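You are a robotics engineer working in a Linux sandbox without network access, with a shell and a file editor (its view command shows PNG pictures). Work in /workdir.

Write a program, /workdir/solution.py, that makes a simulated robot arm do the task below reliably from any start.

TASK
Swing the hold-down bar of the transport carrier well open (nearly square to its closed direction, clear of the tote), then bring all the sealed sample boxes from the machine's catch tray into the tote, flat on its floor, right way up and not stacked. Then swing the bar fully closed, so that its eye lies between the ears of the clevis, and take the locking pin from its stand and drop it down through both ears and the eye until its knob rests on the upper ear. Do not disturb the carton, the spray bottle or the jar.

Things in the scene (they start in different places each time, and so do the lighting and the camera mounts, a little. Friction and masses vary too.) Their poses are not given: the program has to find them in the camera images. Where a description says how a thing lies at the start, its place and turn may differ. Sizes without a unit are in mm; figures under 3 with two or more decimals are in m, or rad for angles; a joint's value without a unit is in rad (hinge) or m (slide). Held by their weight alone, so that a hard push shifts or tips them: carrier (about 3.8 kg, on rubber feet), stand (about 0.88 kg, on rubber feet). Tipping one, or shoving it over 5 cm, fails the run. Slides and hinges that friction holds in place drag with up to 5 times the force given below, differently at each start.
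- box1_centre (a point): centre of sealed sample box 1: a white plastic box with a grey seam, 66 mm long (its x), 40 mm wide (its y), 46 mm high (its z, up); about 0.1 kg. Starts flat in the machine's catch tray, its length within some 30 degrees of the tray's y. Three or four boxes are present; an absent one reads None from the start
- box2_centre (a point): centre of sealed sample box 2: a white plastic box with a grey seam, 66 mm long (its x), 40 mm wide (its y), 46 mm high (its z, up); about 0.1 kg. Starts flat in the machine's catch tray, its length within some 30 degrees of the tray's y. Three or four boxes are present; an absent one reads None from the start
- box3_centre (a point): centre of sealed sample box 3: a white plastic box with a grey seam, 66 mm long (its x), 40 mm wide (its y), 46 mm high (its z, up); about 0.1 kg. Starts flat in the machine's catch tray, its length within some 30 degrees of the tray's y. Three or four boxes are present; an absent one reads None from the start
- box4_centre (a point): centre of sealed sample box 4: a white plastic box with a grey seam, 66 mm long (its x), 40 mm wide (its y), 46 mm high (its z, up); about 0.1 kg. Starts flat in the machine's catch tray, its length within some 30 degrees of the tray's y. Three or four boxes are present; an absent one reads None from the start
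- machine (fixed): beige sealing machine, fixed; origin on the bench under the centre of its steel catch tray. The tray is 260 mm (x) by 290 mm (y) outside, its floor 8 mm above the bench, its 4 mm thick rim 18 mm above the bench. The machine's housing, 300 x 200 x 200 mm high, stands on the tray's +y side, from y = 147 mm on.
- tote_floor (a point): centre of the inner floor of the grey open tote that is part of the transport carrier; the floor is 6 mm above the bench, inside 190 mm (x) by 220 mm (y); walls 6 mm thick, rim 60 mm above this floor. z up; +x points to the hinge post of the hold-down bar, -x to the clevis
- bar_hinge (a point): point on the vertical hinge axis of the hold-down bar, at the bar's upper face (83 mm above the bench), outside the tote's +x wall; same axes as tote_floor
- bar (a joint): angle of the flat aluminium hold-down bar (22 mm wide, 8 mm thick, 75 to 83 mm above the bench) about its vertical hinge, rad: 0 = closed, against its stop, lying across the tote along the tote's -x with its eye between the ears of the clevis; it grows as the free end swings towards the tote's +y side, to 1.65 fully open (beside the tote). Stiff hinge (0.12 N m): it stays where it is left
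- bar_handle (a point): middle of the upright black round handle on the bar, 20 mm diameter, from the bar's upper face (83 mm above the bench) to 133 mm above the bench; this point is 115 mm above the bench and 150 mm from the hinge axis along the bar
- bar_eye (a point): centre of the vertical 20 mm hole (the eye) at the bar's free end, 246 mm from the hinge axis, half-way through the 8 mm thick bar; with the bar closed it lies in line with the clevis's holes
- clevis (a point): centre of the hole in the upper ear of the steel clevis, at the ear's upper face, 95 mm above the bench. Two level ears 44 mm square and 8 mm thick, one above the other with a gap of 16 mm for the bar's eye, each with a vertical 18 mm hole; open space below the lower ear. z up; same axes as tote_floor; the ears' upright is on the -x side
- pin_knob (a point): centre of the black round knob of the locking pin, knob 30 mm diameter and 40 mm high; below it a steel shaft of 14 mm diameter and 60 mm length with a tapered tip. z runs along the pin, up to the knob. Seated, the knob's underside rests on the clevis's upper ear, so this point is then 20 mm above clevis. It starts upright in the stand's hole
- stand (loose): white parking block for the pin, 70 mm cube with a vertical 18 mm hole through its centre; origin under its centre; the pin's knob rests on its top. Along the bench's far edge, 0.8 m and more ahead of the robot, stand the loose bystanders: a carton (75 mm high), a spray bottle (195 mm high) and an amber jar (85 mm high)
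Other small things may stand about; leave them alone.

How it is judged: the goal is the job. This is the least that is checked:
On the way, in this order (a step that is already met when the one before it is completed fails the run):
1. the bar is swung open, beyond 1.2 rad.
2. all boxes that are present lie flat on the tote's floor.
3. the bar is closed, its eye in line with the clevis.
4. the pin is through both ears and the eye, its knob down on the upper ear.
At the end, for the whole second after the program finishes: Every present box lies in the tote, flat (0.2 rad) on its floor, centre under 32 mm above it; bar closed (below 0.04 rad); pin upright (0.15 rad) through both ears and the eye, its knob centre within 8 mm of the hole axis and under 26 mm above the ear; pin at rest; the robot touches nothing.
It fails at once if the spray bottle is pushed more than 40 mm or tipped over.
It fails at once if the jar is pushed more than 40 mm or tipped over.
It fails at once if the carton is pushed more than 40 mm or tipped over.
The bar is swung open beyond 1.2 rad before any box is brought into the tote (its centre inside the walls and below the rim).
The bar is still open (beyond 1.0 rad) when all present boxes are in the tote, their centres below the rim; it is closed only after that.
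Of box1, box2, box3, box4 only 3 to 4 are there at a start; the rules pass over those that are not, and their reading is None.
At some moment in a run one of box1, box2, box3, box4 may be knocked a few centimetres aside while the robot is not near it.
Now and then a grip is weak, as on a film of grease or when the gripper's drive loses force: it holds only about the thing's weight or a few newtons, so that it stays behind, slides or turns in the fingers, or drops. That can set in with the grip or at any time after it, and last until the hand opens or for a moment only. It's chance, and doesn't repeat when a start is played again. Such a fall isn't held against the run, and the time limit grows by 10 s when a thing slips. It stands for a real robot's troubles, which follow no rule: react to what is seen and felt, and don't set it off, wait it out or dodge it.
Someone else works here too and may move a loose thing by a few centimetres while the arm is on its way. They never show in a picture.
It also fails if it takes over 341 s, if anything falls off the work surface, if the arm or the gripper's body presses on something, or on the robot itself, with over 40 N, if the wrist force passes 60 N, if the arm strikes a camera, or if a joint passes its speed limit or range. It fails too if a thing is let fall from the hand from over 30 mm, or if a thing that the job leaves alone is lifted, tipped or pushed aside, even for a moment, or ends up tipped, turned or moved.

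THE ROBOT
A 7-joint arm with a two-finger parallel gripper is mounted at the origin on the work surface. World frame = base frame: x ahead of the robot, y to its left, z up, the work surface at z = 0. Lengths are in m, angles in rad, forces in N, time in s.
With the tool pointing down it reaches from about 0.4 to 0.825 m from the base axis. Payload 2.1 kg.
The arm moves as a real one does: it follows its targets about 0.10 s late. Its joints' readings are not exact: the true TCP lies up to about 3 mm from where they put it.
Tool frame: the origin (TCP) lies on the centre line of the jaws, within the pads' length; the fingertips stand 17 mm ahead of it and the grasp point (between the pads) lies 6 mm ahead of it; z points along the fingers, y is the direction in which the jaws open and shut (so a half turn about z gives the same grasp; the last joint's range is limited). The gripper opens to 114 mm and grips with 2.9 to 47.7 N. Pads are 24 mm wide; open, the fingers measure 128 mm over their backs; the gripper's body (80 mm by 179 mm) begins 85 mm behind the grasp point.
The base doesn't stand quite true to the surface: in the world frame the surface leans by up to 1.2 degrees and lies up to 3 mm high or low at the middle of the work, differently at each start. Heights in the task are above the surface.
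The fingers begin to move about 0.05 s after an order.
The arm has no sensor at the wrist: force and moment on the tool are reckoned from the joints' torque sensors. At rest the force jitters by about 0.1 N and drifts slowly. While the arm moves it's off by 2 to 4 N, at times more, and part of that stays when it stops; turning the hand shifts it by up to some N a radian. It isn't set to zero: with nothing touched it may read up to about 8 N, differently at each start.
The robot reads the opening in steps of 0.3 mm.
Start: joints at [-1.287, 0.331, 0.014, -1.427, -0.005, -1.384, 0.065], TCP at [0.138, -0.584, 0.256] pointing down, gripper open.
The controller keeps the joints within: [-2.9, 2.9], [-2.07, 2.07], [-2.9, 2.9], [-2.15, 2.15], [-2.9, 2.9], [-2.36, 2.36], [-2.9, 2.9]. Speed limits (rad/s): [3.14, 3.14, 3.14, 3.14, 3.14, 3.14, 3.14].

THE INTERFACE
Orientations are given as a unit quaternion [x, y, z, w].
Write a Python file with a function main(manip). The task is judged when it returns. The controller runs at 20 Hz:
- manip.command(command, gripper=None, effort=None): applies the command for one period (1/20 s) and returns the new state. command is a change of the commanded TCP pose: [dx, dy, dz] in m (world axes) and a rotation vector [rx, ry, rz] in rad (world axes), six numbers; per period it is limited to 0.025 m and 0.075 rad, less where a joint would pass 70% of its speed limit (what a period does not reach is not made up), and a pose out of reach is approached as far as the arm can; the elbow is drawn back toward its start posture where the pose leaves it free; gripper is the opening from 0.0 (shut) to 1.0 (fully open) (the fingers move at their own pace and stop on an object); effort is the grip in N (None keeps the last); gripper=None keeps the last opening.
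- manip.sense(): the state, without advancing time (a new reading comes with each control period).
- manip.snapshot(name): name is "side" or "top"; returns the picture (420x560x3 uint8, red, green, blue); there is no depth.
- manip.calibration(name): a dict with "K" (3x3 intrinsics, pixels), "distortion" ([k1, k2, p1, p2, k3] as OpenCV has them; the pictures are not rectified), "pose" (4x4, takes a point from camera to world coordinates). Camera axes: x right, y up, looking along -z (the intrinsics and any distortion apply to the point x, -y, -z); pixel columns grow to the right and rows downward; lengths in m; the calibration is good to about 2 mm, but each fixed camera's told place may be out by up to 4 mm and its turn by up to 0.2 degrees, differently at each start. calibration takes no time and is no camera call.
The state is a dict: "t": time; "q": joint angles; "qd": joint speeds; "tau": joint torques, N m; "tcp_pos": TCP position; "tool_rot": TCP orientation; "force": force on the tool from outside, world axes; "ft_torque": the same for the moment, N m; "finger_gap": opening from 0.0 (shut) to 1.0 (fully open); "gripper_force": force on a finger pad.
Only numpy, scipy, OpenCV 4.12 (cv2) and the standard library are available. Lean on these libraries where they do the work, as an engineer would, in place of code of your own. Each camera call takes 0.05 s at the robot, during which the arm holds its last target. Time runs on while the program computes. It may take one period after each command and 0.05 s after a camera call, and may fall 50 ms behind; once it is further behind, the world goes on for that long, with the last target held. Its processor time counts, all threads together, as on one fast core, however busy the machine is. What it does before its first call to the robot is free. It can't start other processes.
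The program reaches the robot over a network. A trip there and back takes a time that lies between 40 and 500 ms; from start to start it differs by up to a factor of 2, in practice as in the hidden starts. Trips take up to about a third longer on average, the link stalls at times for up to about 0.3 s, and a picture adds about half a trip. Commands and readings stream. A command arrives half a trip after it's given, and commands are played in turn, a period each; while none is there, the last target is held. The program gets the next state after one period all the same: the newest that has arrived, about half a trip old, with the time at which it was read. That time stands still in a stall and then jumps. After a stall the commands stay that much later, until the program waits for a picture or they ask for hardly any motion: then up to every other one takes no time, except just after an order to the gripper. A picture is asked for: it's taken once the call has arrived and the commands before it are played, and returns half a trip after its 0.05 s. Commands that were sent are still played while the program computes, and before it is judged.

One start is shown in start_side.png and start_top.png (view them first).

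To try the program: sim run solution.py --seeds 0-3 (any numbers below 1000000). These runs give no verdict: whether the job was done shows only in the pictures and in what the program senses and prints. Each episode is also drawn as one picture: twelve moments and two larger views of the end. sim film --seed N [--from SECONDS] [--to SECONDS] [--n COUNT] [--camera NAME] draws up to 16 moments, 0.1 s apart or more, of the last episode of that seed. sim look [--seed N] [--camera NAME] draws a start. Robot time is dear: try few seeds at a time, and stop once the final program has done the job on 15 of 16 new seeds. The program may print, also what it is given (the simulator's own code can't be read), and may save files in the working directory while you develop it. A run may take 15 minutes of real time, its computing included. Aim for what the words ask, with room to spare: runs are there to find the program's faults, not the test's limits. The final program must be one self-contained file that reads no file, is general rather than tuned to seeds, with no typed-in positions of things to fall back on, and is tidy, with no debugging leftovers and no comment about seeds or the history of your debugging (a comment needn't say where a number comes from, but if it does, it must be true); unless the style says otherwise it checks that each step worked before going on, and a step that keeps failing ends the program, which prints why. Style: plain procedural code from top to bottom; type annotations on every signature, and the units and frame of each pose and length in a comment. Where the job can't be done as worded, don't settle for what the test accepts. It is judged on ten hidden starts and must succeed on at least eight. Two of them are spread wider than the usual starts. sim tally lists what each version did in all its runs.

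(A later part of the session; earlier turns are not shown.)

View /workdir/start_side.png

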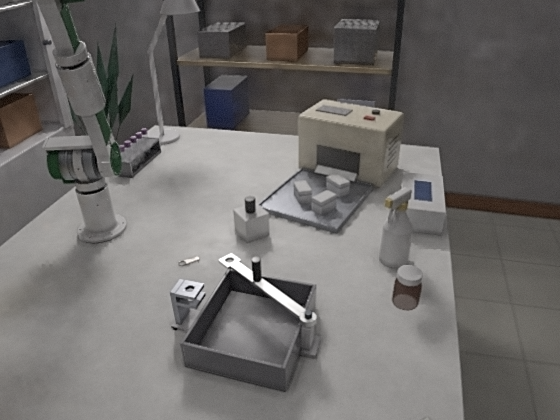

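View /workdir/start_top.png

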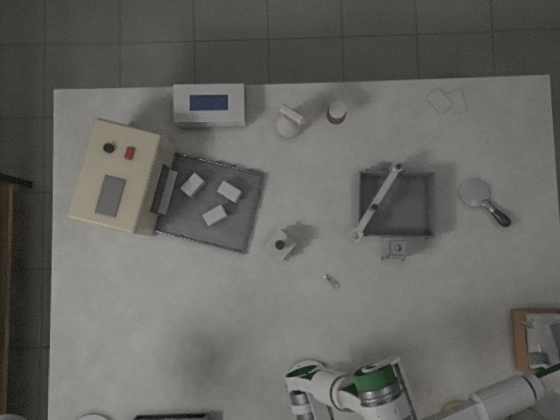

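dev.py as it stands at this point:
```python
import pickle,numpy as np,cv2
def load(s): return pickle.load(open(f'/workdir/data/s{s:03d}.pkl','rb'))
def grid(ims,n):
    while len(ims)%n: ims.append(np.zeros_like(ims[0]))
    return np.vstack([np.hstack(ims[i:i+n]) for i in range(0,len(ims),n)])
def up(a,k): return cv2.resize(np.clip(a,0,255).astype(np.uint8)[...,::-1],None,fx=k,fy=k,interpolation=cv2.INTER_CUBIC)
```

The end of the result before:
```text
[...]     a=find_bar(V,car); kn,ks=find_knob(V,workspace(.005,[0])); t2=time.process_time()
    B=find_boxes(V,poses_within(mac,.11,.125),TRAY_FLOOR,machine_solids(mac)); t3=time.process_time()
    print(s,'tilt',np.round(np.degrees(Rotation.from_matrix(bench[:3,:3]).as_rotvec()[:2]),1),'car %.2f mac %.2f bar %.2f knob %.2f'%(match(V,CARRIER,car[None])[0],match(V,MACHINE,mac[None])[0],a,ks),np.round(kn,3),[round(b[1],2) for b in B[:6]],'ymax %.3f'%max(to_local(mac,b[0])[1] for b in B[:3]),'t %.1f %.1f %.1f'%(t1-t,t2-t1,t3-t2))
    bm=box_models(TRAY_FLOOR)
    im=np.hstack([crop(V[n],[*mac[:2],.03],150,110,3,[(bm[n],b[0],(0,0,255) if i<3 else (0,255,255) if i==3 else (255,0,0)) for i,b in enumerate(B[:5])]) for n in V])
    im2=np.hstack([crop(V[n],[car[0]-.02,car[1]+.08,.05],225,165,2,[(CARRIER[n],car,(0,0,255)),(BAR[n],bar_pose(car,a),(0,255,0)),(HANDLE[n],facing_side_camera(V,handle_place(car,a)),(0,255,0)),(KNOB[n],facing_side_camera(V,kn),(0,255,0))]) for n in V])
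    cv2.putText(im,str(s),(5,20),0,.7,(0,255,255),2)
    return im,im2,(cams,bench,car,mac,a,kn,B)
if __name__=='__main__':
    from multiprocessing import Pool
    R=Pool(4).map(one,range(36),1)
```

```bash
cd /workdir && ls *.py; sim film --seed 104 --from 8 --to 14 --n 12 --camera top; cat grab.py 2>/dev/null; cat part1.py part2.py > lib.py; python3 - <<'F'
import pickle,numpy as np
from lib import *
R=pickle.load(open('data/fit2.pkl','rb'))
for s,r in enumerate(R):
    cams,bench,car,mac,a,kn=r[:6]
    l=to_local(bar_pose(car,0.),kn)
    print(s,'bar %.2f'%a,'r %.3f ang %.2f'%(np.hypot(*l),np.arctan2(l[1],-l[0])),np.round(to_local(car,kn),3),np.round(kn,3),np.round(car,2))
F
```

```text
dev.py
devrun.py
inject.py
lib.py
part1.py
part2.py
probe.py
probe2.py
rep.py
slips.py
solution.py
t1.py
t10.py
t2.py
t3.py
t4.py
t5.py
t6.py
t7.py
t8.py
t9.py
vis.py
wrap.py
picture: /workdir/pics/part_2_104.png
0 bar 0.38 r 0.325 ang 0.91 [-0.086  0.257] [ 0.457 -0.021] [ 0.56 -0.27  0.07]
1 bar 0.37 r 0.418 ang 1.02 [-0.105  0.357] [0.43  0.044] [ 0.52 -0.32 -0.03]
2 bar 0.24 r 0.356 ang 0.89 [-0.112  0.277] [ 0.437 -0.025] [ 0.51 -0.31 -0.13]
3 bar 0.46 r 0.333 ang 0.96 [-0.077  0.273] [ 0.441 -0.029] [ 0.49 -0.31 -0.09]
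4 bar 0.53 r 0.366 ang 0.84 [-0.131  0.273] [0.422 0.064] [ 0.53 -0.22 -0.1 ]
5 bar 0.12 r 0.322 ang 1.33 [0.035 0.312] [ 0.532 -0.029] [ 0.45 -0.33 -0.14]
6 bar 0.44 r 0.334 ang 0.56 [-0.17   0.177] [0.437 0.092] [ 0.6  -0.09 -0.05]
7 bar 0.50 r 0.382 ang 1.14 [-0.046  0.347] [0.429 0.031] [ 0.51 -0.31  0.1 ]
8 bar 0.15 r 0.327 ang 0.70 [-0.137  0.212] [ 0.437 -0.088] [ 0.57 -0.3  -0.04]
9 bar 0.12 r 0.320 ang 0.80 [-0.111  0.228] [0.416 0.074] [ 0.55 -0.14  0.13]
10 bar 0.31 r 0.328 ang 0.89 [-0.094  0.254] [0.448 0.089] [ 0.57 -0.15  0.1 ]
11 bar 0.58 r 0.355 ang 1.23 [-0.007  0.334] [0.496 0.023] [ 0.47 -0.31 -0.11]
12 bar 0.54 r 0.436 ang 1.28 [-0.01   0.418] [0.542 0.115] [ 0.5  -0.3  -0.11]
13 bar 0.55 r 0.326 ang 0.70 [-0.136  0.21 ] [0.441 0.013] [ 0.54 -0.21 -0.15]
14 bar 0.33 r 0.321 ang 1.17 [-0.012  0.296] [ 0.465 -0.022] [ 0.5  -0.32  0.07]
15 bar 0.32 r 0.332 ang 1.07 [-0.048  0.29 ] [ 0.496 -0.017] [ 0.53 -0.31 -0.04]
16 bar 0.14 r 0.369 ang 1.08 [-0.06   0.326] [0.459 0.029] [ 0.55 -0.29  0.11]
17 bar 0.47 r 0.351 ang 0.95 [-0.091  0.286] [ 0.423 -0.046] [ 0.52 -0.33  0.04]
18 bar 0.33 r 0.331 ang 0.82 [-0.113  0.242] [0.483 0.084] [ 0.6  -0.15  0.03]
19 bar 0.26 r 0.358 ang 1.05 [-0.066  0.31 ] [0.462 0.09 ] [ 0.53 -0.22  0.01]
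20 bar 0.44 r 0.345 ang 1.32 [0.026 0.333] [ 0.457 -0.002] [ 0.48 -0.34  0.15]
21 bar 0.57 r 0.334 ang 1.31 [0.027 0.323] [0.54  0.032] [ 0.47 -0.28 -0.12]
22 bar 0.13 r 0.339 ang 0.99 [-0.073  0.283] [0.437 0.035] [ 0.54 -0.24  0.1 ]
23 bar 0.46 r 0.444 ang 0.98 [-0.133  0.37 ] [0.417 0.146] [ 0.52 -0.23 -0.08]
24 bar 0.45 r 0.361 ang 0.76 [-0.148  0.249] [0.448 0.151] [ 0.57 -0.11 -0.11]
25 bar 0.16 r 0.359 ang 0.83 [-0.13   0.265] [0.424 0.119] [ 0.57 -0.13  0.08]
26 bar 0.36 r 0.361 ang 0.52 [-0.2    0.179] [0.419 0.065] [ 0.6  -0.13 -0.09]
27 bar 0.24 r 0.325 ang 0.60 [-0.155  0.183] [0.471 0.008] [ 0.61 -0.19 -0.09]
28 bar 0.37 r 0.344 ang 1.33 [0.031 0.334] [ 0.452 -0.001] [ 0.47 -0.34  0.14]
29 bar 0.12 r 0.355 ang 0.98 [-0.083  0.296] [0.442 0.055] [ 0.52 -0.24 -0.03]
30 bar 0.29 r 0.365 ang 0.63 [-0.181  0.216] [0.431 0.029] [ 0.59 -0.21 -0.11]
31 bar 0.59 r 0.342 ang 0.92 [-0.094  0.272] [0.459 0.015] [ 0.53 -0.26 -0.09]
32 bar 0.50 r 0.319 ang 0.94 [-0.076  0.257] [0.473 0.13 ] [ 0.56 -0.12  0.05]
33 bar 0.21 r 0.332 ang 0.98 [-0.072  0.276] [0.432 0.035] [ 0.51 -0.24  0.01]
34 bar 0.36 r 0.350 ang 1.09 [-0.049  0.31 ] [0.443 0.008] [ 0.53 -0.29  0.12]
35 bar 0.50 r 0.449 ang 1.21 [-0.046  0.42 ] [0.415 0.161] [ 0.51 -0.25  0.12]
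```

View /workdir/pics/part_2_104.png

```bash
cd /workdir && cat probe.py; sim look --seed 104; sim tally
```

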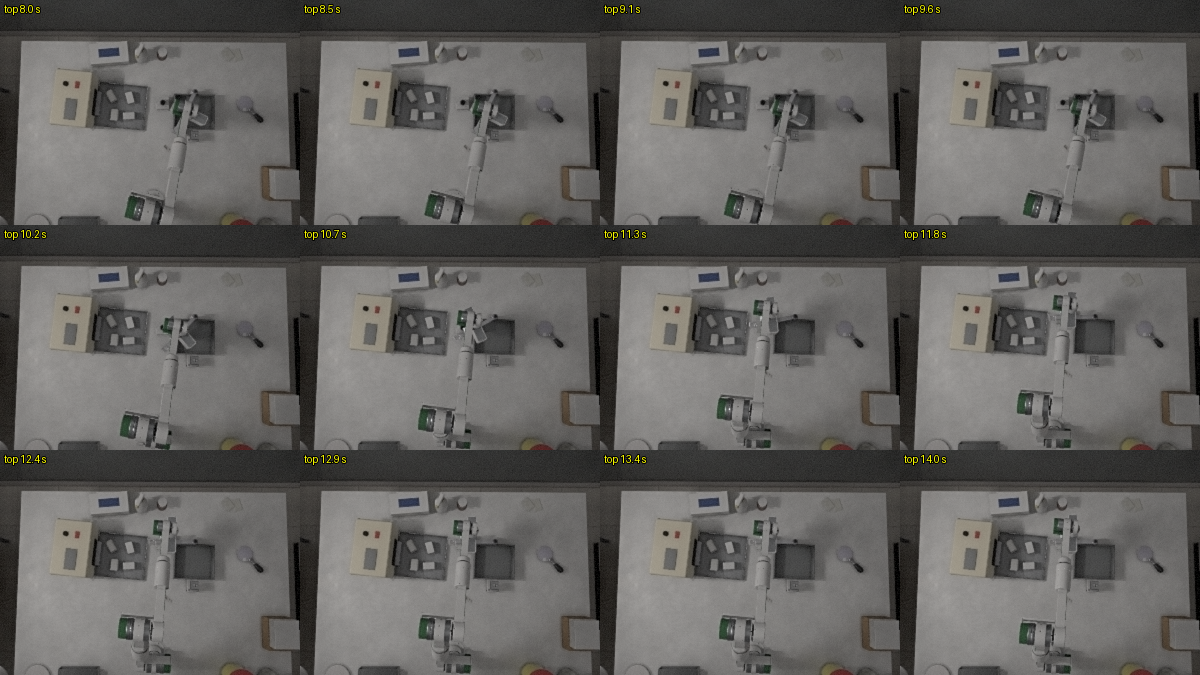

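```text
import numpy as np, cv2, pickle, time, os, hashlib
def main(manip):
    d={}
    for n in ('top','side'):
        d['cal_'+n]=manip.calibration(n)
        d[n]=[manip.snapshot(n) for i in range(2)]
    h=hashlib.md5(d['cal_top']['pose'].tobytes()).hexdigest()[:8]
    pickle.dump(d,open('data/p_%s.pkl'%h,'wb')); print('HASH',h)
picture: /workdir/pics/look_2.png
version 1, probe.py: 2 runs, on seeds 0-1; peak wrist force 1 N, highest fall 0 mm, largest shift of a thing to be left alone 0 mm
version 2, probe.py: 36 runs, on seeds 0-35; peak wrist force 1 N, highest fall 0 mm, largest shift of a thing to be left alone 0 mm
version 3, probe2.py: 1 runs, on seeds 0; peak wrist force 21 N, highest fall 0 mm, largest shift of a thing to be left alone 0 mm
version 4, devrun.py: 1 runs, on seeds 0; peak wrist force 21 N, highest fall 0 mm, largest shift of a thing to be left alone 0 mm
version 5, devrun.py: 4 runs, on seeds 1-4; peak wrist force 23 N, highest fall 0 mm, largest shift of a thing to be left alone 0 mm
version 6, devrun.py: 8 runs, on seeds 5-12; peak wrist force 27 N, highest fall 0 mm, largest shift of a thing to be left alone 0 mm
version 7, devrun.py: 2 runs, on seeds 13-14; peak wrist force 17 N, highest fall 133 mm, largest shift of a thing to be left alone 0 mm
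version 8, devrun.py: 4 runs, on seeds 15-18; peak wrist force 18 N, highest fall 94 mm, largest shift of a thing to be left alone 10 mm
version 9, devrun.py: 2 runs, on seeds 16-17; peak wrist force 38 N, highest fall 94 mm, largest shift of a thing to be left alone 0 mm
version 10, devrun.py: 3 runs, on seeds 19-21; peak wrist force 26 N, highest fall 98 mm, largest shift of a thing to be left alone 0 mm
version 11, devrun.py: 3 runs, on seeds 22-24; peak wrist force 19 N, highest fall 91 mm, largest shift of a thing to be left alone 0 mm
version 12, solution.py as it stands: 10 runs, on seeds 100-109; peak wrist force 27 N, highest fall 19 mm, largest shift of a thing to be left alone 107 mm
```

```bash
cd /workdir && (sim run probe.py --seeds 104; sim run probe.py --seeds 36-95) > probe.log 2>&1; python3 - <<'F'
import re,os
for s,h in re.findall(r'seed (\d+):.*?HASH (\w+)',open('probe.log').read(),re.S):
    if os.path.exists(f'data/p_{h}.pkl'): os.rename(f'data/p_{h}.pkl',f'data/s{int(s):03d}.pkl')
F
cat > t11.py <<'F'
from lib import *
from dev import load,pickle
cv2.setNumThreads(1)
def one(s):
    d=load(s)
    cams={n:dict(K=d['cal_'+n]['K'],distortion=d['cal_'+n]['distortion'],pose=d['cal_'+n]['pose']@np.diag([1,-1,-1,1])) for n in('top','side')}
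    V={n:make_view(cams[n],d[n]) for n in cams}
    cams,bench,car,mac=survey(V)
    V={n:make_view(cams[n],d[n]) for n in cams}
    a=find_bar(V,car); kn,ks=find_knob(V,workspace(.005,[0]))
    sc=dict(views=V,misses=[])
    B=find_boxes(sc,places_within(mac,.11,.125),TRAY_FLOOR,machine_solids(mac),['upright'])
    l=to_local(bar_pose(car,0.),kn)
    return s,cams,car,mac,a,kn,B,'%d bar %.2f r %.3f ang %.2f kn %s car %s mac %s sc %.2f %.2f %.2f %s'%(s,a,np.hypot(*l),np.arctan2(l[1],-l[0]),np.round(kn,2),np.round(car,2),np.round(mac,2),match(V,CARRIER,car[None])[0],match(V,MACHINE,mac[None])[0],ks,[round(float(b['score']),2) for b in B[:5]])
if __name__=='__main__':
    from multiprocessing import Pool
    R=Pool(4).map(one,[104]+list(range(0,96)),1)
    for r in R: print(r[-1])
    pickle.dump(R,open('data/fit3.pkl','wb'))
F
python3 t11.py
```

```text
104 bar 0.42 r 0.196 ang 1.21 kn [ 0.57 -0.05] car [ 0.52 -0.23 -0.02] mac [ 0.55  0.19 -0.1 ] sc 0.56 0.66 0.57 [0.9, 0.9, 0.88, 0.81, 0.39]
0 bar 0.38 r 0.325 ang 0.91 kn [ 0.46 -0.02] car [ 0.56 -0.27  0.07] mac [0.44 0.36 0.19] sc 0.60 0.65 0.80 [0.85, 0.84, 0.73]
1 bar 0.37 r 0.418 ang 1.02 kn [0.43 0.04] car [ 0.52 -0.32 -0.03] mac [ 0.51  0.26 -0.31] sc 0.62 0.64 0.78 [0.89, 0.84, 0.78, 0.42, 0.37]
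2 bar 0.24 r 0.356 ang 0.89 kn [ 0.44 -0.02] car [ 0.51 -0.31 -0.13] mac [ 0.61  0.22 -0.19] sc 0.59 0.66 0.84 [0.88, 0.85, 0.79, 0.78]
3 bar 0.46 r 0.333 ang 0.96 kn [ 0.44 -0.03] car [ 0.49 -0.31 -0.09] mac [ 0.51  0.19 -0.13] sc 0.52 0.68 0.81 [0.9, 0.82, 0.74]
4 bar 0.53 r 0.366 ang 0.84 kn [0.42 0.06] car [ 0.53 -0.22 -0.1 ] mac [ 0.43  0.32 -0.06] sc 0.58 0.66 0.74 [0.87, 0.87, 0.85]
5 bar 0.12 r 0.322 ang 1.33 kn [ 0.53 -0.03] car [ 0.45 -0.33 -0.14] mac [0.54 0.24 0.04] sc 0.58 0.64 0.76 [0.91, 0.9, 0.86, 0.37]
6 bar 0.44 r 0.334 ang 0.56 kn [0.44 0.09] car [ 0.6  -0.09 -0.05] mac [ 0.43  0.36 -0.2 ] sc 0.60 0.65 0.80 [0.85, 0.84, 0.82, 0.79]
7 bar 0.50 r 0.382 ang 1.14 kn [0.43 0.03] car [ 0.51 -0.31  0.1 ] mac [0.54 0.33 0.05] sc 0.61 0.65 0.82 [0.87, 0.83, 0.76]
8 bar 0.15 r 0.327 ang 0.70 kn [ 0.44 -0.09] car [ 0.57 -0.3  -0.04] mac [ 0.46  0.22 -0.23] sc 0.55 0.63 0.79 [0.84, 0.81, 0.74, 0.74]
9 bar 0.12 r 0.320 ang 0.80 kn [0.42 0.07] car [ 0.55 -0.14  0.13] mac [0.46 0.35 0.25] sc 0.60 0.65 0.81 [0.83, 0.76, 0.76, 0.64, 0.35]
10 bar 0.31 r 0.328 ang 0.89 kn [0.45 0.09] car [ 0.57 -0.15  0.1 ] mac [0.53 0.33 0.05] sc 0.53 0.63 0.76 [0.85, 0.81, 0.73]
11 bar 0.58 r 0.355 ang 1.23 kn [0.5  0.02] car [ 0.47 -0.31 -0.11] mac [0.39 0.36 0.08] sc 0.58 0.65 0.77 [0.82, 0.8, 0.76, 0.53]
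12 bar 0.54 r 0.436 ang 1.28 kn [0.54 0.11] car [ 0.5  -0.3  -0.11] mac [ 0.53  0.34 -0.13] sc 0.62 0.65 0.84 [0.81, 0.79, 0.78, 0.34]
13 bar 0.55 r 0.326 ang 0.70 kn [0.44 0.01] car [ 0.54 -0.21 -0.15] mac [ 0.5   0.31 -0.5 ] sc 0.57 0.61 0.82 [0.77, 0.77, 0.74, 0.41, 0.32]
14 bar 0.33 r 0.321 ang 1.17 kn [ 0.47 -0.02] car [ 0.5  -0.32  0.07] mac [0.53 0.32 0.1 ] sc 0.61 0.68 0.85 [0.87, 0.86, 0.84, 0.77]
15 bar 0.32 r 0.332 ang 1.07 kn [ 0.5  -0.02] car [ 0.53 -0.31 -0.04] mac [ 0.48  0.24 -0.38] sc 0.62 0.61 0.79 [0.75, 0.72, 0.67, 0.52, 0.44]
16 bar 0.14 r 0.369 ang 1.08 kn [0.46 0.03] car [ 0.55 -0.29  0.11] mac [0.5  0.31 0.  ] sc 0.64 0.66 0.81 [0.91, 0.89, 0.86, 0.4, 0.38]
17 bar 0.47 r 0.351 ang 0.95 kn [ 0.42 -0.05] car [ 0.52 -0.33  0.04] mac [ 0.48  0.16 -0.41] sc 0.59 0.64 0.80 [0.87, 0.87, 0.85, 0.39]
18 bar 0.33 r 0.331 ang 0.82 kn [0.48 0.08] car [ 0.6  -0.15  0.03] mac [0.49 0.35 0.01] sc 0.61 0.63 0.81 [0.93, 0.89, 0.81, 0.78, 0.39]
19 bar 0.26 r 0.358 ang 1.05 kn [0.46 0.09] car [ 0.53 -0.22  0.01] mac [ 0.53  0.34 -0.17] sc 0.62 0.67 0.81 [0.82, 0.77, 0.73]
20 bar 0.44 r 0.345 ang 1.32 kn [ 0.46 -0.  ] car [ 0.48 -0.34  0.15] mac [0.43 0.29 0.12] sc 0.58 0.69 0.82 [0.89, 0.85, 0.75, 0.73]
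21 bar 0.57 r 0.334 ang 1.31 kn [0.54 0.03] car [ 0.47 -0.28 -0.12] mac [ 0.45  0.4  -0.34] sc 0.60 0.65 0.75 [0.83, 0.74, 0.67, 0.61]
22 bar 0.13 r 0.339 ang 0.99 kn [0.44 0.04] car [ 0.54 -0.24  0.1 ] mac [0.49 0.3  0.16] sc 0.60 0.62 0.79 [0.88, 0.86, 0.84, 0.77]
23 bar 0.46 r 0.444 ang 0.98 kn [0.42 0.15] car [ 0.52 -0.23 -0.08] mac [ 0.43  0.37 -0.15] sc 0.53 0.66 0.74 [0.89, 0.86, 0.62, 0.44]
24 bar 0.45 r 0.361 ang 0.76 kn [0.45 0.15] car [ 0.57 -0.11 -0.11] mac [0.44 0.42 0.6 ] sc 0.54 0.68 0.78 [0.84, 0.83, 0.66, 0.64, 0.43]
25 bar 0.16 r 0.359 ang 0.83 kn [0.42 0.12] car [ 0.57 -0.13  0.08] mac [ 0.54  0.33 -0.3 ] sc 0.57 0.59 0.80 [0.86, 0.82, 0.73, 0.56, 0.34]
26 bar 0.36 r 0.361 ang 0.52 kn [0.42 0.06] car [ 0.6  -0.13 -0.09] mac [ 0.51  0.27 -0.17] sc 0.59 0.66 0.83 [0.88, 0.87, 0.79]
27 bar 0.24 r 0.325 ang 0.60 kn [0.47 0.01] car [ 0.61 -0.19 -0.09] mac [ 0.55  0.23 -0.17] sc 0.59 0.61 0.77 [0.81, 0.78, 0.78, 0.77]
28 bar 0.37 r 0.344 ang 1.33 kn [ 0.45 -0.  ] car [ 0.47 -0.34  0.14] mac [0.49 0.32 0.34] sc 0.61 0.60 0.74 [0.78, 0.76, 0.75, 0.71]
29 bar 0.12 r 0.355 ang 0.98 kn [0.44 0.05] car [ 0.52 -0.24 -0.03] mac [ 0.6   0.38 -0.09] sc 0.56 0.68 0.81 [0.81, 0.8, 0.76, 0.34]
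30 bar 0.29 r 0.365 ang 0.63 kn [0.43 0.03] car [ 0.59 -0.21 -0.11] mac [ 0.39  0.31 -0.03] sc 0.59 0.61 0.75 [0.87, 0.84, 0.8, 0.37, 0.36]
31 bar 0.59 r 0.342 ang 0.92 kn [0.46 0.01] car [ 0.53 -0.26 -0.09] mac [0.56 0.25 0.05] sc 0.56 0.68 0.81 [0.9, 0.86, 0.76, 0.66]
32 bar 0.50 r 0.319 ang 0.94 kn [0.47 0.13] car [ 0.56 -0.12  0.05] mac [ 0.43  0.37 -0.08] sc 0.54 0.64 0.73 [0.86, 0.85, 0.64, 0.61, 0.58]
33 bar 0.21 r 0.332 ang 0.98 kn [0.43 0.04] car [ 0.51 -0.24  0.01] mac [0.51 0.37 0.22] sc 0.55 0.66 0.79 [0.86, 0.8, 0.79, 0.72, 0.38]
34 bar 0.36 r 0.350 ang 1.09 kn [0.44 0.01] car [ 0.53 -0.29  0.12] mac [ 0.55  0.3  -0.46] sc 0.59 0.62 0.70 [0.85, 0.8, 0.78, 0.78]
35 bar 0.50 r 0.449 ang 1.21 kn [0.42 0.16] car [ 0.51 -0.25  0.12] mac [0.59 0.29 0.3 ] sc 0.56 0.63 0.79 [0.86, 0.83, 0.78, 0.77]
36 bar 0.22 r 0.376 ang 0.84 kn [0.42 0.08] car [ 0.58 -0.18  0.11] mac [ 0.55  0.29 -0.36] sc 0.56 0.64 0.80 [0.86, 0.85, 0.84, 0.74]
37 bar 0.20 r 0.322 ang 1.23 kn [0.53 0.  ] car [ 0.49 -0.3  -0.13] mac [0.51 0.23 0.3 ] sc 0.59 0.64 0.73 [0.89, 0.88, 0.82, 0.78]
38 bar 0.32 r 0.387 ang 1.12 kn [0.52 0.13] car [ 0.57 -0.22 -0.  ] mac [0.45 0.37 0.62] sc 0.59 0.65 0.81 [0.85, 0.84, 0.79, 0.7, 0.48]
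39 bar 0.56 r 0.365 ang 0.61 kn [0.41 0.12] car [ 0.58 -0.1  -0.08] mac [ 0.44  0.4  -0.19] sc 0.56 0.66 0.74 [0.82, 0.8, 0.6, 0.44]
40 bar 0.40 r 0.322 ang 1.05 kn [ 0.48 -0.01] car [ 0.51 -0.29 -0.05] mac [ 0.52  0.32 -0.27] sc 0.59 0.64 0.79 [0.85, 0.85, 0.85, 0.38]
41 bar 0.28 r 0.331 ang 0.62 kn [0.42 0.01] car [ 0.59 -0.17  0.03] mac [ 0.56  0.24 -0.09] sc 0.54 0.64 0.80 [0.87, 0.82, 0.75]
42 bar 0.17 r 0.368 ang 1.24 kn [0.45 0.04] car [ 0.49 -0.31  0.08] mac [ 0.48  0.3  -0.21] sc 0.57 0.61 0.70 [0.93, 0.88, 0.82, 0.37, 0.36]
43 bar 0.31 r 0.398 ang 1.13 kn [0.52 0.06] car [ 0.55 -0.3  -0.07] mac [0.59 0.25 0.05] sc 0.60 0.65 0.79 [0.89, 0.89, 0.82, 0.77]
44 bar 0.44 r 0.331 ang 0.90 kn [0.47 0.09] car [ 0.55 -0.17 -0.04] mac [0.47 0.33 0.15] sc 0.59 0.64 0.79 [0.86, 0.79, 0.71, 0.71]
45 bar 0.31 r 0.429 ang 1.18 kn [0.47 0.09] car [ 0.54 -0.3   0.03] mac [0.49 0.35 0.28] sc 0.59 0.65 0.84 [0.9, 0.88, 0.81, 0.68]
46 bar 0.36 r 0.395 ang 1.10 kn [0.44 0.08] car [ 0.53 -0.26  0.09] mac [0.57 0.29 0.  ] sc 0.56 0.58 0.82 [0.81, 0.81, 0.79, 0.34]
47 bar 0.36 r 0.355 ang 1.38 kn [0.5  0.03] car [ 0.49 -0.32  0.1 ] mac [0.46 0.34 0.29] sc 0.60 0.63 0.79 [0.84, 0.82, 0.77, 0.41, 0.37]
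48 bar 0.48 r 0.349 ang 1.19 kn [0.47 0.03] car [ 0.49 -0.29  0.01] mac [ 0.41  0.34 -0.2 ] sc 0.57 0.63 0.78 [0.83, 0.82, 0.75, 0.74]
49 bar 0.35 r 0.417 ang 1.21 kn [0.45 0.05] car [ 0.54 -0.33  0.15] mac [ 0.45  0.27 -0.31] sc 0.57 0.61 0.76 [0.88, 0.86, 0.75, 0.33]
50 bar 0.30 r 0.399 ang 1.42 kn [0.52 0.07] car [ 0.47 -0.33  0.02] mac [0.42 0.34 0.14] sc 0.62 0.63 0.82 [0.79, 0.75, 0.75, 0.33]
51 bar 0.31 r 0.324 ang 0.74 kn [0.44 0.01] car [ 0.58 -0.2   0.07] mac [0.53 0.24 0.14] sc 0.62 0.60 0.74 [0.83, 0.83, 0.81, 0.81]
52 bar 0.22 r 0.339 ang 1.05 kn [0.5  0.02] car [ 0.51 -0.28 -0.15] mac [0.53 0.23 0.01] sc 0.63 0.64 0.73 [0.81, 0.79, 0.77, 0.71]
53 bar 0.60 r 0.271 ang 1.22 kn [ 0.54 -0.  ] car [ 0.53 -0.26  0.06] mac [0.42 0.28 0.08] sc 0.54 0.66 0.73 [0.88, 0.87, 0.87, 0.71]
54 bar 0.56 r 0.379 ang 0.96 kn [0.44 0.02] car [ 0.51 -0.3  -0.11] mac [ 0.42  0.26 -0.32] sc 0.57 0.62 0.79 [0.82, 0.78, 0.75, 0.33]
55 bar 0.15 r 0.352 ang 1.12 kn [0.44 0.03] car [ 0.53 -0.28  0.13] mac [0.44 0.36 0.08] sc 0.60 0.66 0.81 [0.84, 0.8, 0.79, 0.37]
56 bar 0.40 r 0.326 ang 1.07 kn [0.53 0.01] car [ 0.56 -0.27 -0.04] mac [0.57 0.27 0.14] sc 0.59 0.64 0.83 [0.87, 0.86, 0.86, 0.72]
57 bar 0.25 r 0.366 ang 1.35 kn [0.5  0.06] car [ 0.5  -0.3   0.07] mac [ 0.45  0.31 -0.13] sc 0.59 0.64 0.81 [0.86, 0.86, 0.74, 0.33]
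58 bar 0.36 r 0.328 ang 1.03 kn [ 0.53 -0.06] car [ 0.56 -0.34 -0.11] mac [ 0.56  0.2  -0.01] sc 0.59 0.61 0.74 [0.85, 0.83, 0.79, 0.75]
59 bar 0.15 r 0.327 ang 0.86 kn [0.43 0.06] car [ 0.56 -0.17  0.14] mac [ 0.52  0.27 -0.5 ] sc 0.56 0.58 0.77 [0.84, 0.82, 0.78, 0.77]
60 bar 0.30 r 0.352 ang 1.05 kn [0.43 0.05] car [ 0.54 -0.25  0.15] mac [0.47 0.27 0.03] sc 0.59 0.63 0.79 [0.85, 0.84, 0.73, 0.69]
61 bar 0.20 r 0.355 ang 1.45 kn [0.56 0.05] car [ 0.53 -0.31  0.13] mac [ 0.44  0.34 -0.22] sc 0.59 0.71 0.81 [0.86, 0.86, 0.77, 0.4]
62 bar 0.51 r 0.417 ang 0.81 kn [0.39 0.14] car [ 0.6  -0.14  0.11] mac [0.43 0.39 0.01] sc 0.63 0.60 0.73 [0.77, 0.75, 0.72, 0.71]
63 bar 0.31 r 0.326 ang 0.71 kn [ 0.43 -0.01] car [ 0.55 -0.23 -0.06] mac [ 0.54  0.22 -0.09] sc 0.60 0.60 0.81 [0.87, 0.87, 0.84, 0.79]
64 bar 0.18 r 0.330 ang 0.89 kn [0.45 0.07] car [ 0.56 -0.18  0.03] mac [0.5  0.33 0.36] sc 0.56 0.65 0.83 [0.92, 0.9, 0.79, 0.41, 0.4]
65 bar 0.17 r 0.332 ang 0.90 kn [ 0.48 -0.04] car [ 0.54 -0.31 -0.14] mac [ 0.55  0.18 -0.34] sc 0.57 0.63 0.83 [0.86, 0.86, 0.82]
66 bar 0.33 r 0.335 ang 0.78 kn [0.46 0.02] car [ 0.58 -0.22 -0.02] mac [0.58 0.3  0.28] sc 0.58 0.67 0.84 [0.87, 0.83, 0.8, 0.43, 0.41]
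67 bar 0.15 r 0.323 ang 1.11 kn [0.47 0.01] car [ 0.49 -0.28 -0.04] mac [ 0.53  0.28 -0.16] sc 0.62 0.64 0.84 [0.85, 0.85, 0.84, 0.35]
68 bar 0.40 r 0.351 ang 0.67 kn [0.44 0.01] car [ 0.6  -0.21  0.01] mac [ 0.52  0.25 -0.45] sc 0.60 0.68 0.81 [0.89, 0.81, 0.81, 0.73, 0.35]
69 bar 0.11 r 0.323 ang 1.09 kn [0.48 0.01] car [ 0.51 -0.28 -0.01] mac [0.56 0.29 0.36] sc 0.57 0.63 0.81 [0.85, 0.84, 0.83, 0.76]
70 bar 0.49 r 0.364 ang 0.66 kn [0.42 0.01] car [ 0.56 -0.24 -0.15] mac [0.39 0.37 0.04] sc 0.53 0.63 0.78 [0.84, 0.72, 0.7, 0.34, 0.32]
71 bar 0.40 r 0.464 ang 1.33 kn [0.53 0.14] car [ 0.49 -0.31 -0.09] mac [ 0.48  0.37 -0.07] sc 0.52 0.63 0.71 [0.77, 0.74, 0.7, 0.6]
72 bar 0.24 r 0.323 ang 0.79 kn [ 0.44 -0.03] car [ 0.52 -0.27 -0.14] mac [ 0.58  0.19 -0.35] sc 0.57 0.60 0.83 [0.93, 0.92, 0.7, 0.68, 0.42]
73 bar 0.51 r 0.348 ang 0.55 kn [0.43 0.04] car [ 0.59 -0.16 -0.09] mac [ 0.57  0.25 -0.07] sc 0.61 0.61 0.74 [0.83, 0.76, 0.73, 0.29, 0.29]
74 bar 0.57 r 0.326 ang 0.61 kn [0.42 0.07] car [ 0.59 -0.11  0.07] mac [ 0.54  0.29 -0.34] sc 0.57 0.61 0.82 [0.74, 0.73, 0.66, 0.4]
75 bar 0.53 r 0.319 ang 1.06 kn [ 0.43 -0.04] car [ 0.51 -0.31  0.14] mac [ 0.49  0.21 -0.45] sc 0.60 0.67 0.78 [0.92, 0.86, 0.81, 0.81, 0.36]
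76 bar 0.21 r 0.410 ang 1.24 kn [0.43 0.04] car [ 0.51 -0.34  0.14] mac [ 0.55  0.22 -0.47] sc 0.65 0.67 0.84 [0.91, 0.88, 0.81, 0.71, 0.38]
77 bar 0.29 r 0.371 ang 0.97 kn [ 0.42 -0.01] car [ 0.48 -0.33 -0.12] mac [ 0.59  0.21 -0.09] sc 0.58 0.66 0.82 [0.85, 0.84, 0.82, 0.82]
78 bar 0.39 r 0.337 ang 0.96 kn [0.51 0.09] car [ 0.57 -0.2  -0.05] mac [ 0.5   0.36 -0.25] sc 0.60 0.66 0.74 [0.85, 0.84, 0.79, 0.75]
79 bar 0.15 r 0.344 ang 1.42 kn [ 0.56 -0.01] car [ 0.49 -0.35 -0.03] mac [0.56 0.21 0.2 ] sc 0.56 0.57 0.78 [0.81, 0.81, 0.79, 0.77]
80 bar 0.47 r 0.338 ang 1.17 kn [0.47 0.01] car [ 0.52 -0.3   0.09] mac [0.46 0.32 0.42] sc 0.58 0.67 0.83 [0.87, 0.82, 0.77, 0.73]
81 bar 0.24 r 0.385 ang 0.88 kn [0.44 0.04] car [ 0.54 -0.27 -0.12] mac [ 0.45  0.28 -0.1 ] sc 0.55 0.63 0.76 [0.87, 0.85, 0.8, 0.75]
82 bar 0.56 r 0.331 ang 0.93 kn [0.46 0.07] car [ 0.53 -0.19 -0.06] mac [0.5  0.34 0.41] sc 0.57 0.66 0.80 [0.9, 0.79, 0.79, 0.34]
83 bar 0.29 r 0.329 ang 1.03 kn [ 0.49 -0.03] car [ 0.54 -0.32 -0.02] mac [ 0.51  0.35 -0.08] sc 0.57 0.62 0.79 [0.83, 0.81, 0.8, 0.66]
84 bar 0.24 r 0.390 ang 0.84 kn [0.41 0.09] car [ 0.54 -0.21 -0.07] mac [ 0.47  0.38 -0.04] sc 0.58 0.69 0.81 [0.85, 0.84, 0.77, 0.76, 0.41]
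85 bar 0.19 r 0.341 ang 0.94 kn [ 0.48 -0.01] car [ 0.58 -0.28  0.05] mac [ 0.54  0.25 -0.21] sc 0.57 0.64 0.77 [0.87, 0.84, 0.84, 0.81]
86 bar 0.31 r 0.316 ang 0.98 kn [0.49 0.08] car [ 0.52 -0.19 -0.11] mac [0.41 0.34 0.03] sc 0.55 0.62 0.70 [0.83, 0.79, 0.77, 0.69]
87 bar 0.46 r 0.322 ang 0.83 kn [0.43 0.01] car [ 0.53 -0.23  0.  ] mac [ 0.51  0.23 -0.17] sc 0.59 0.66 0.80 [0.84, 0.82, 0.73, 0.35, 0.34]
88 bar 0.21 r 0.329 ang 0.85 kn [0.5  0.05] car [ 0.59 -0.2  -0.05] mac [ 0.44  0.33 -0.27] sc 0.53 0.69 0.75 [0.87, 0.81, 0.8, 0.75]
89 bar 0.25 r 0.334 ang 0.76 kn [0.42 0.1 ] car [ 0.55 -0.12  0.05] mac [ 0.38  0.37 -0.24] sc 0.59 0.65 0.73 [0.89, 0.88, 0.73, 0.7]
90 bar 0.31 r 0.379 ang 1.08 kn [0.42 0.05] car [ 0.52 -0.28  0.11] mac [ 0.55  0.26 -0.29] sc 0.56 0.58 0.79 [0.76, 0.72, 0.71]
91 bar 0.31 r 0.329 ang 1.25 kn [0.52 0.09] car [ 0.55 -0.22  0.12] mac [0.47 0.4  0.32] sc 0.64 0.73 0.80 [0.89, 0.8, 0.74, 0.43]
92 bar 0.42 r 0.398 ang 0.79 kn [0.43 0.07] car [ 0.56 -0.24 -0.15] mac [ 0.49  0.31 -0.05] sc 0.59 0.63 0.82 [0.85, 0.81, 0.77, 0.71]
93 bar 0.48 r 0.335 ang 0.91 kn [ 0.42 -0.03] car [ 0.51 -0.3  -0.01] mac [0.43 0.27 0.24] sc 0.56 0.64 0.76 [0.82, 0.82, 0.73, 0.66]
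94 bar 0.25 r 0.320 ang 1.42 kn [ 0.53 -0.01] car [ 0.5  -0.34  0.12] mac [ 0.5   0.28 -0.17] sc 0.61 0.62 0.82 [0.81, 0.79, 0.77, 0.77]
95 bar 0.49 r 0.324 ang 0.81 kn [0.42 0.  ] car [ 0.55 -0.22  0.09] mac [0.55 0.25 0.12] sc 0.59 0.59 0.74 [0.84, 0.8, 0.76, 0.76]
```

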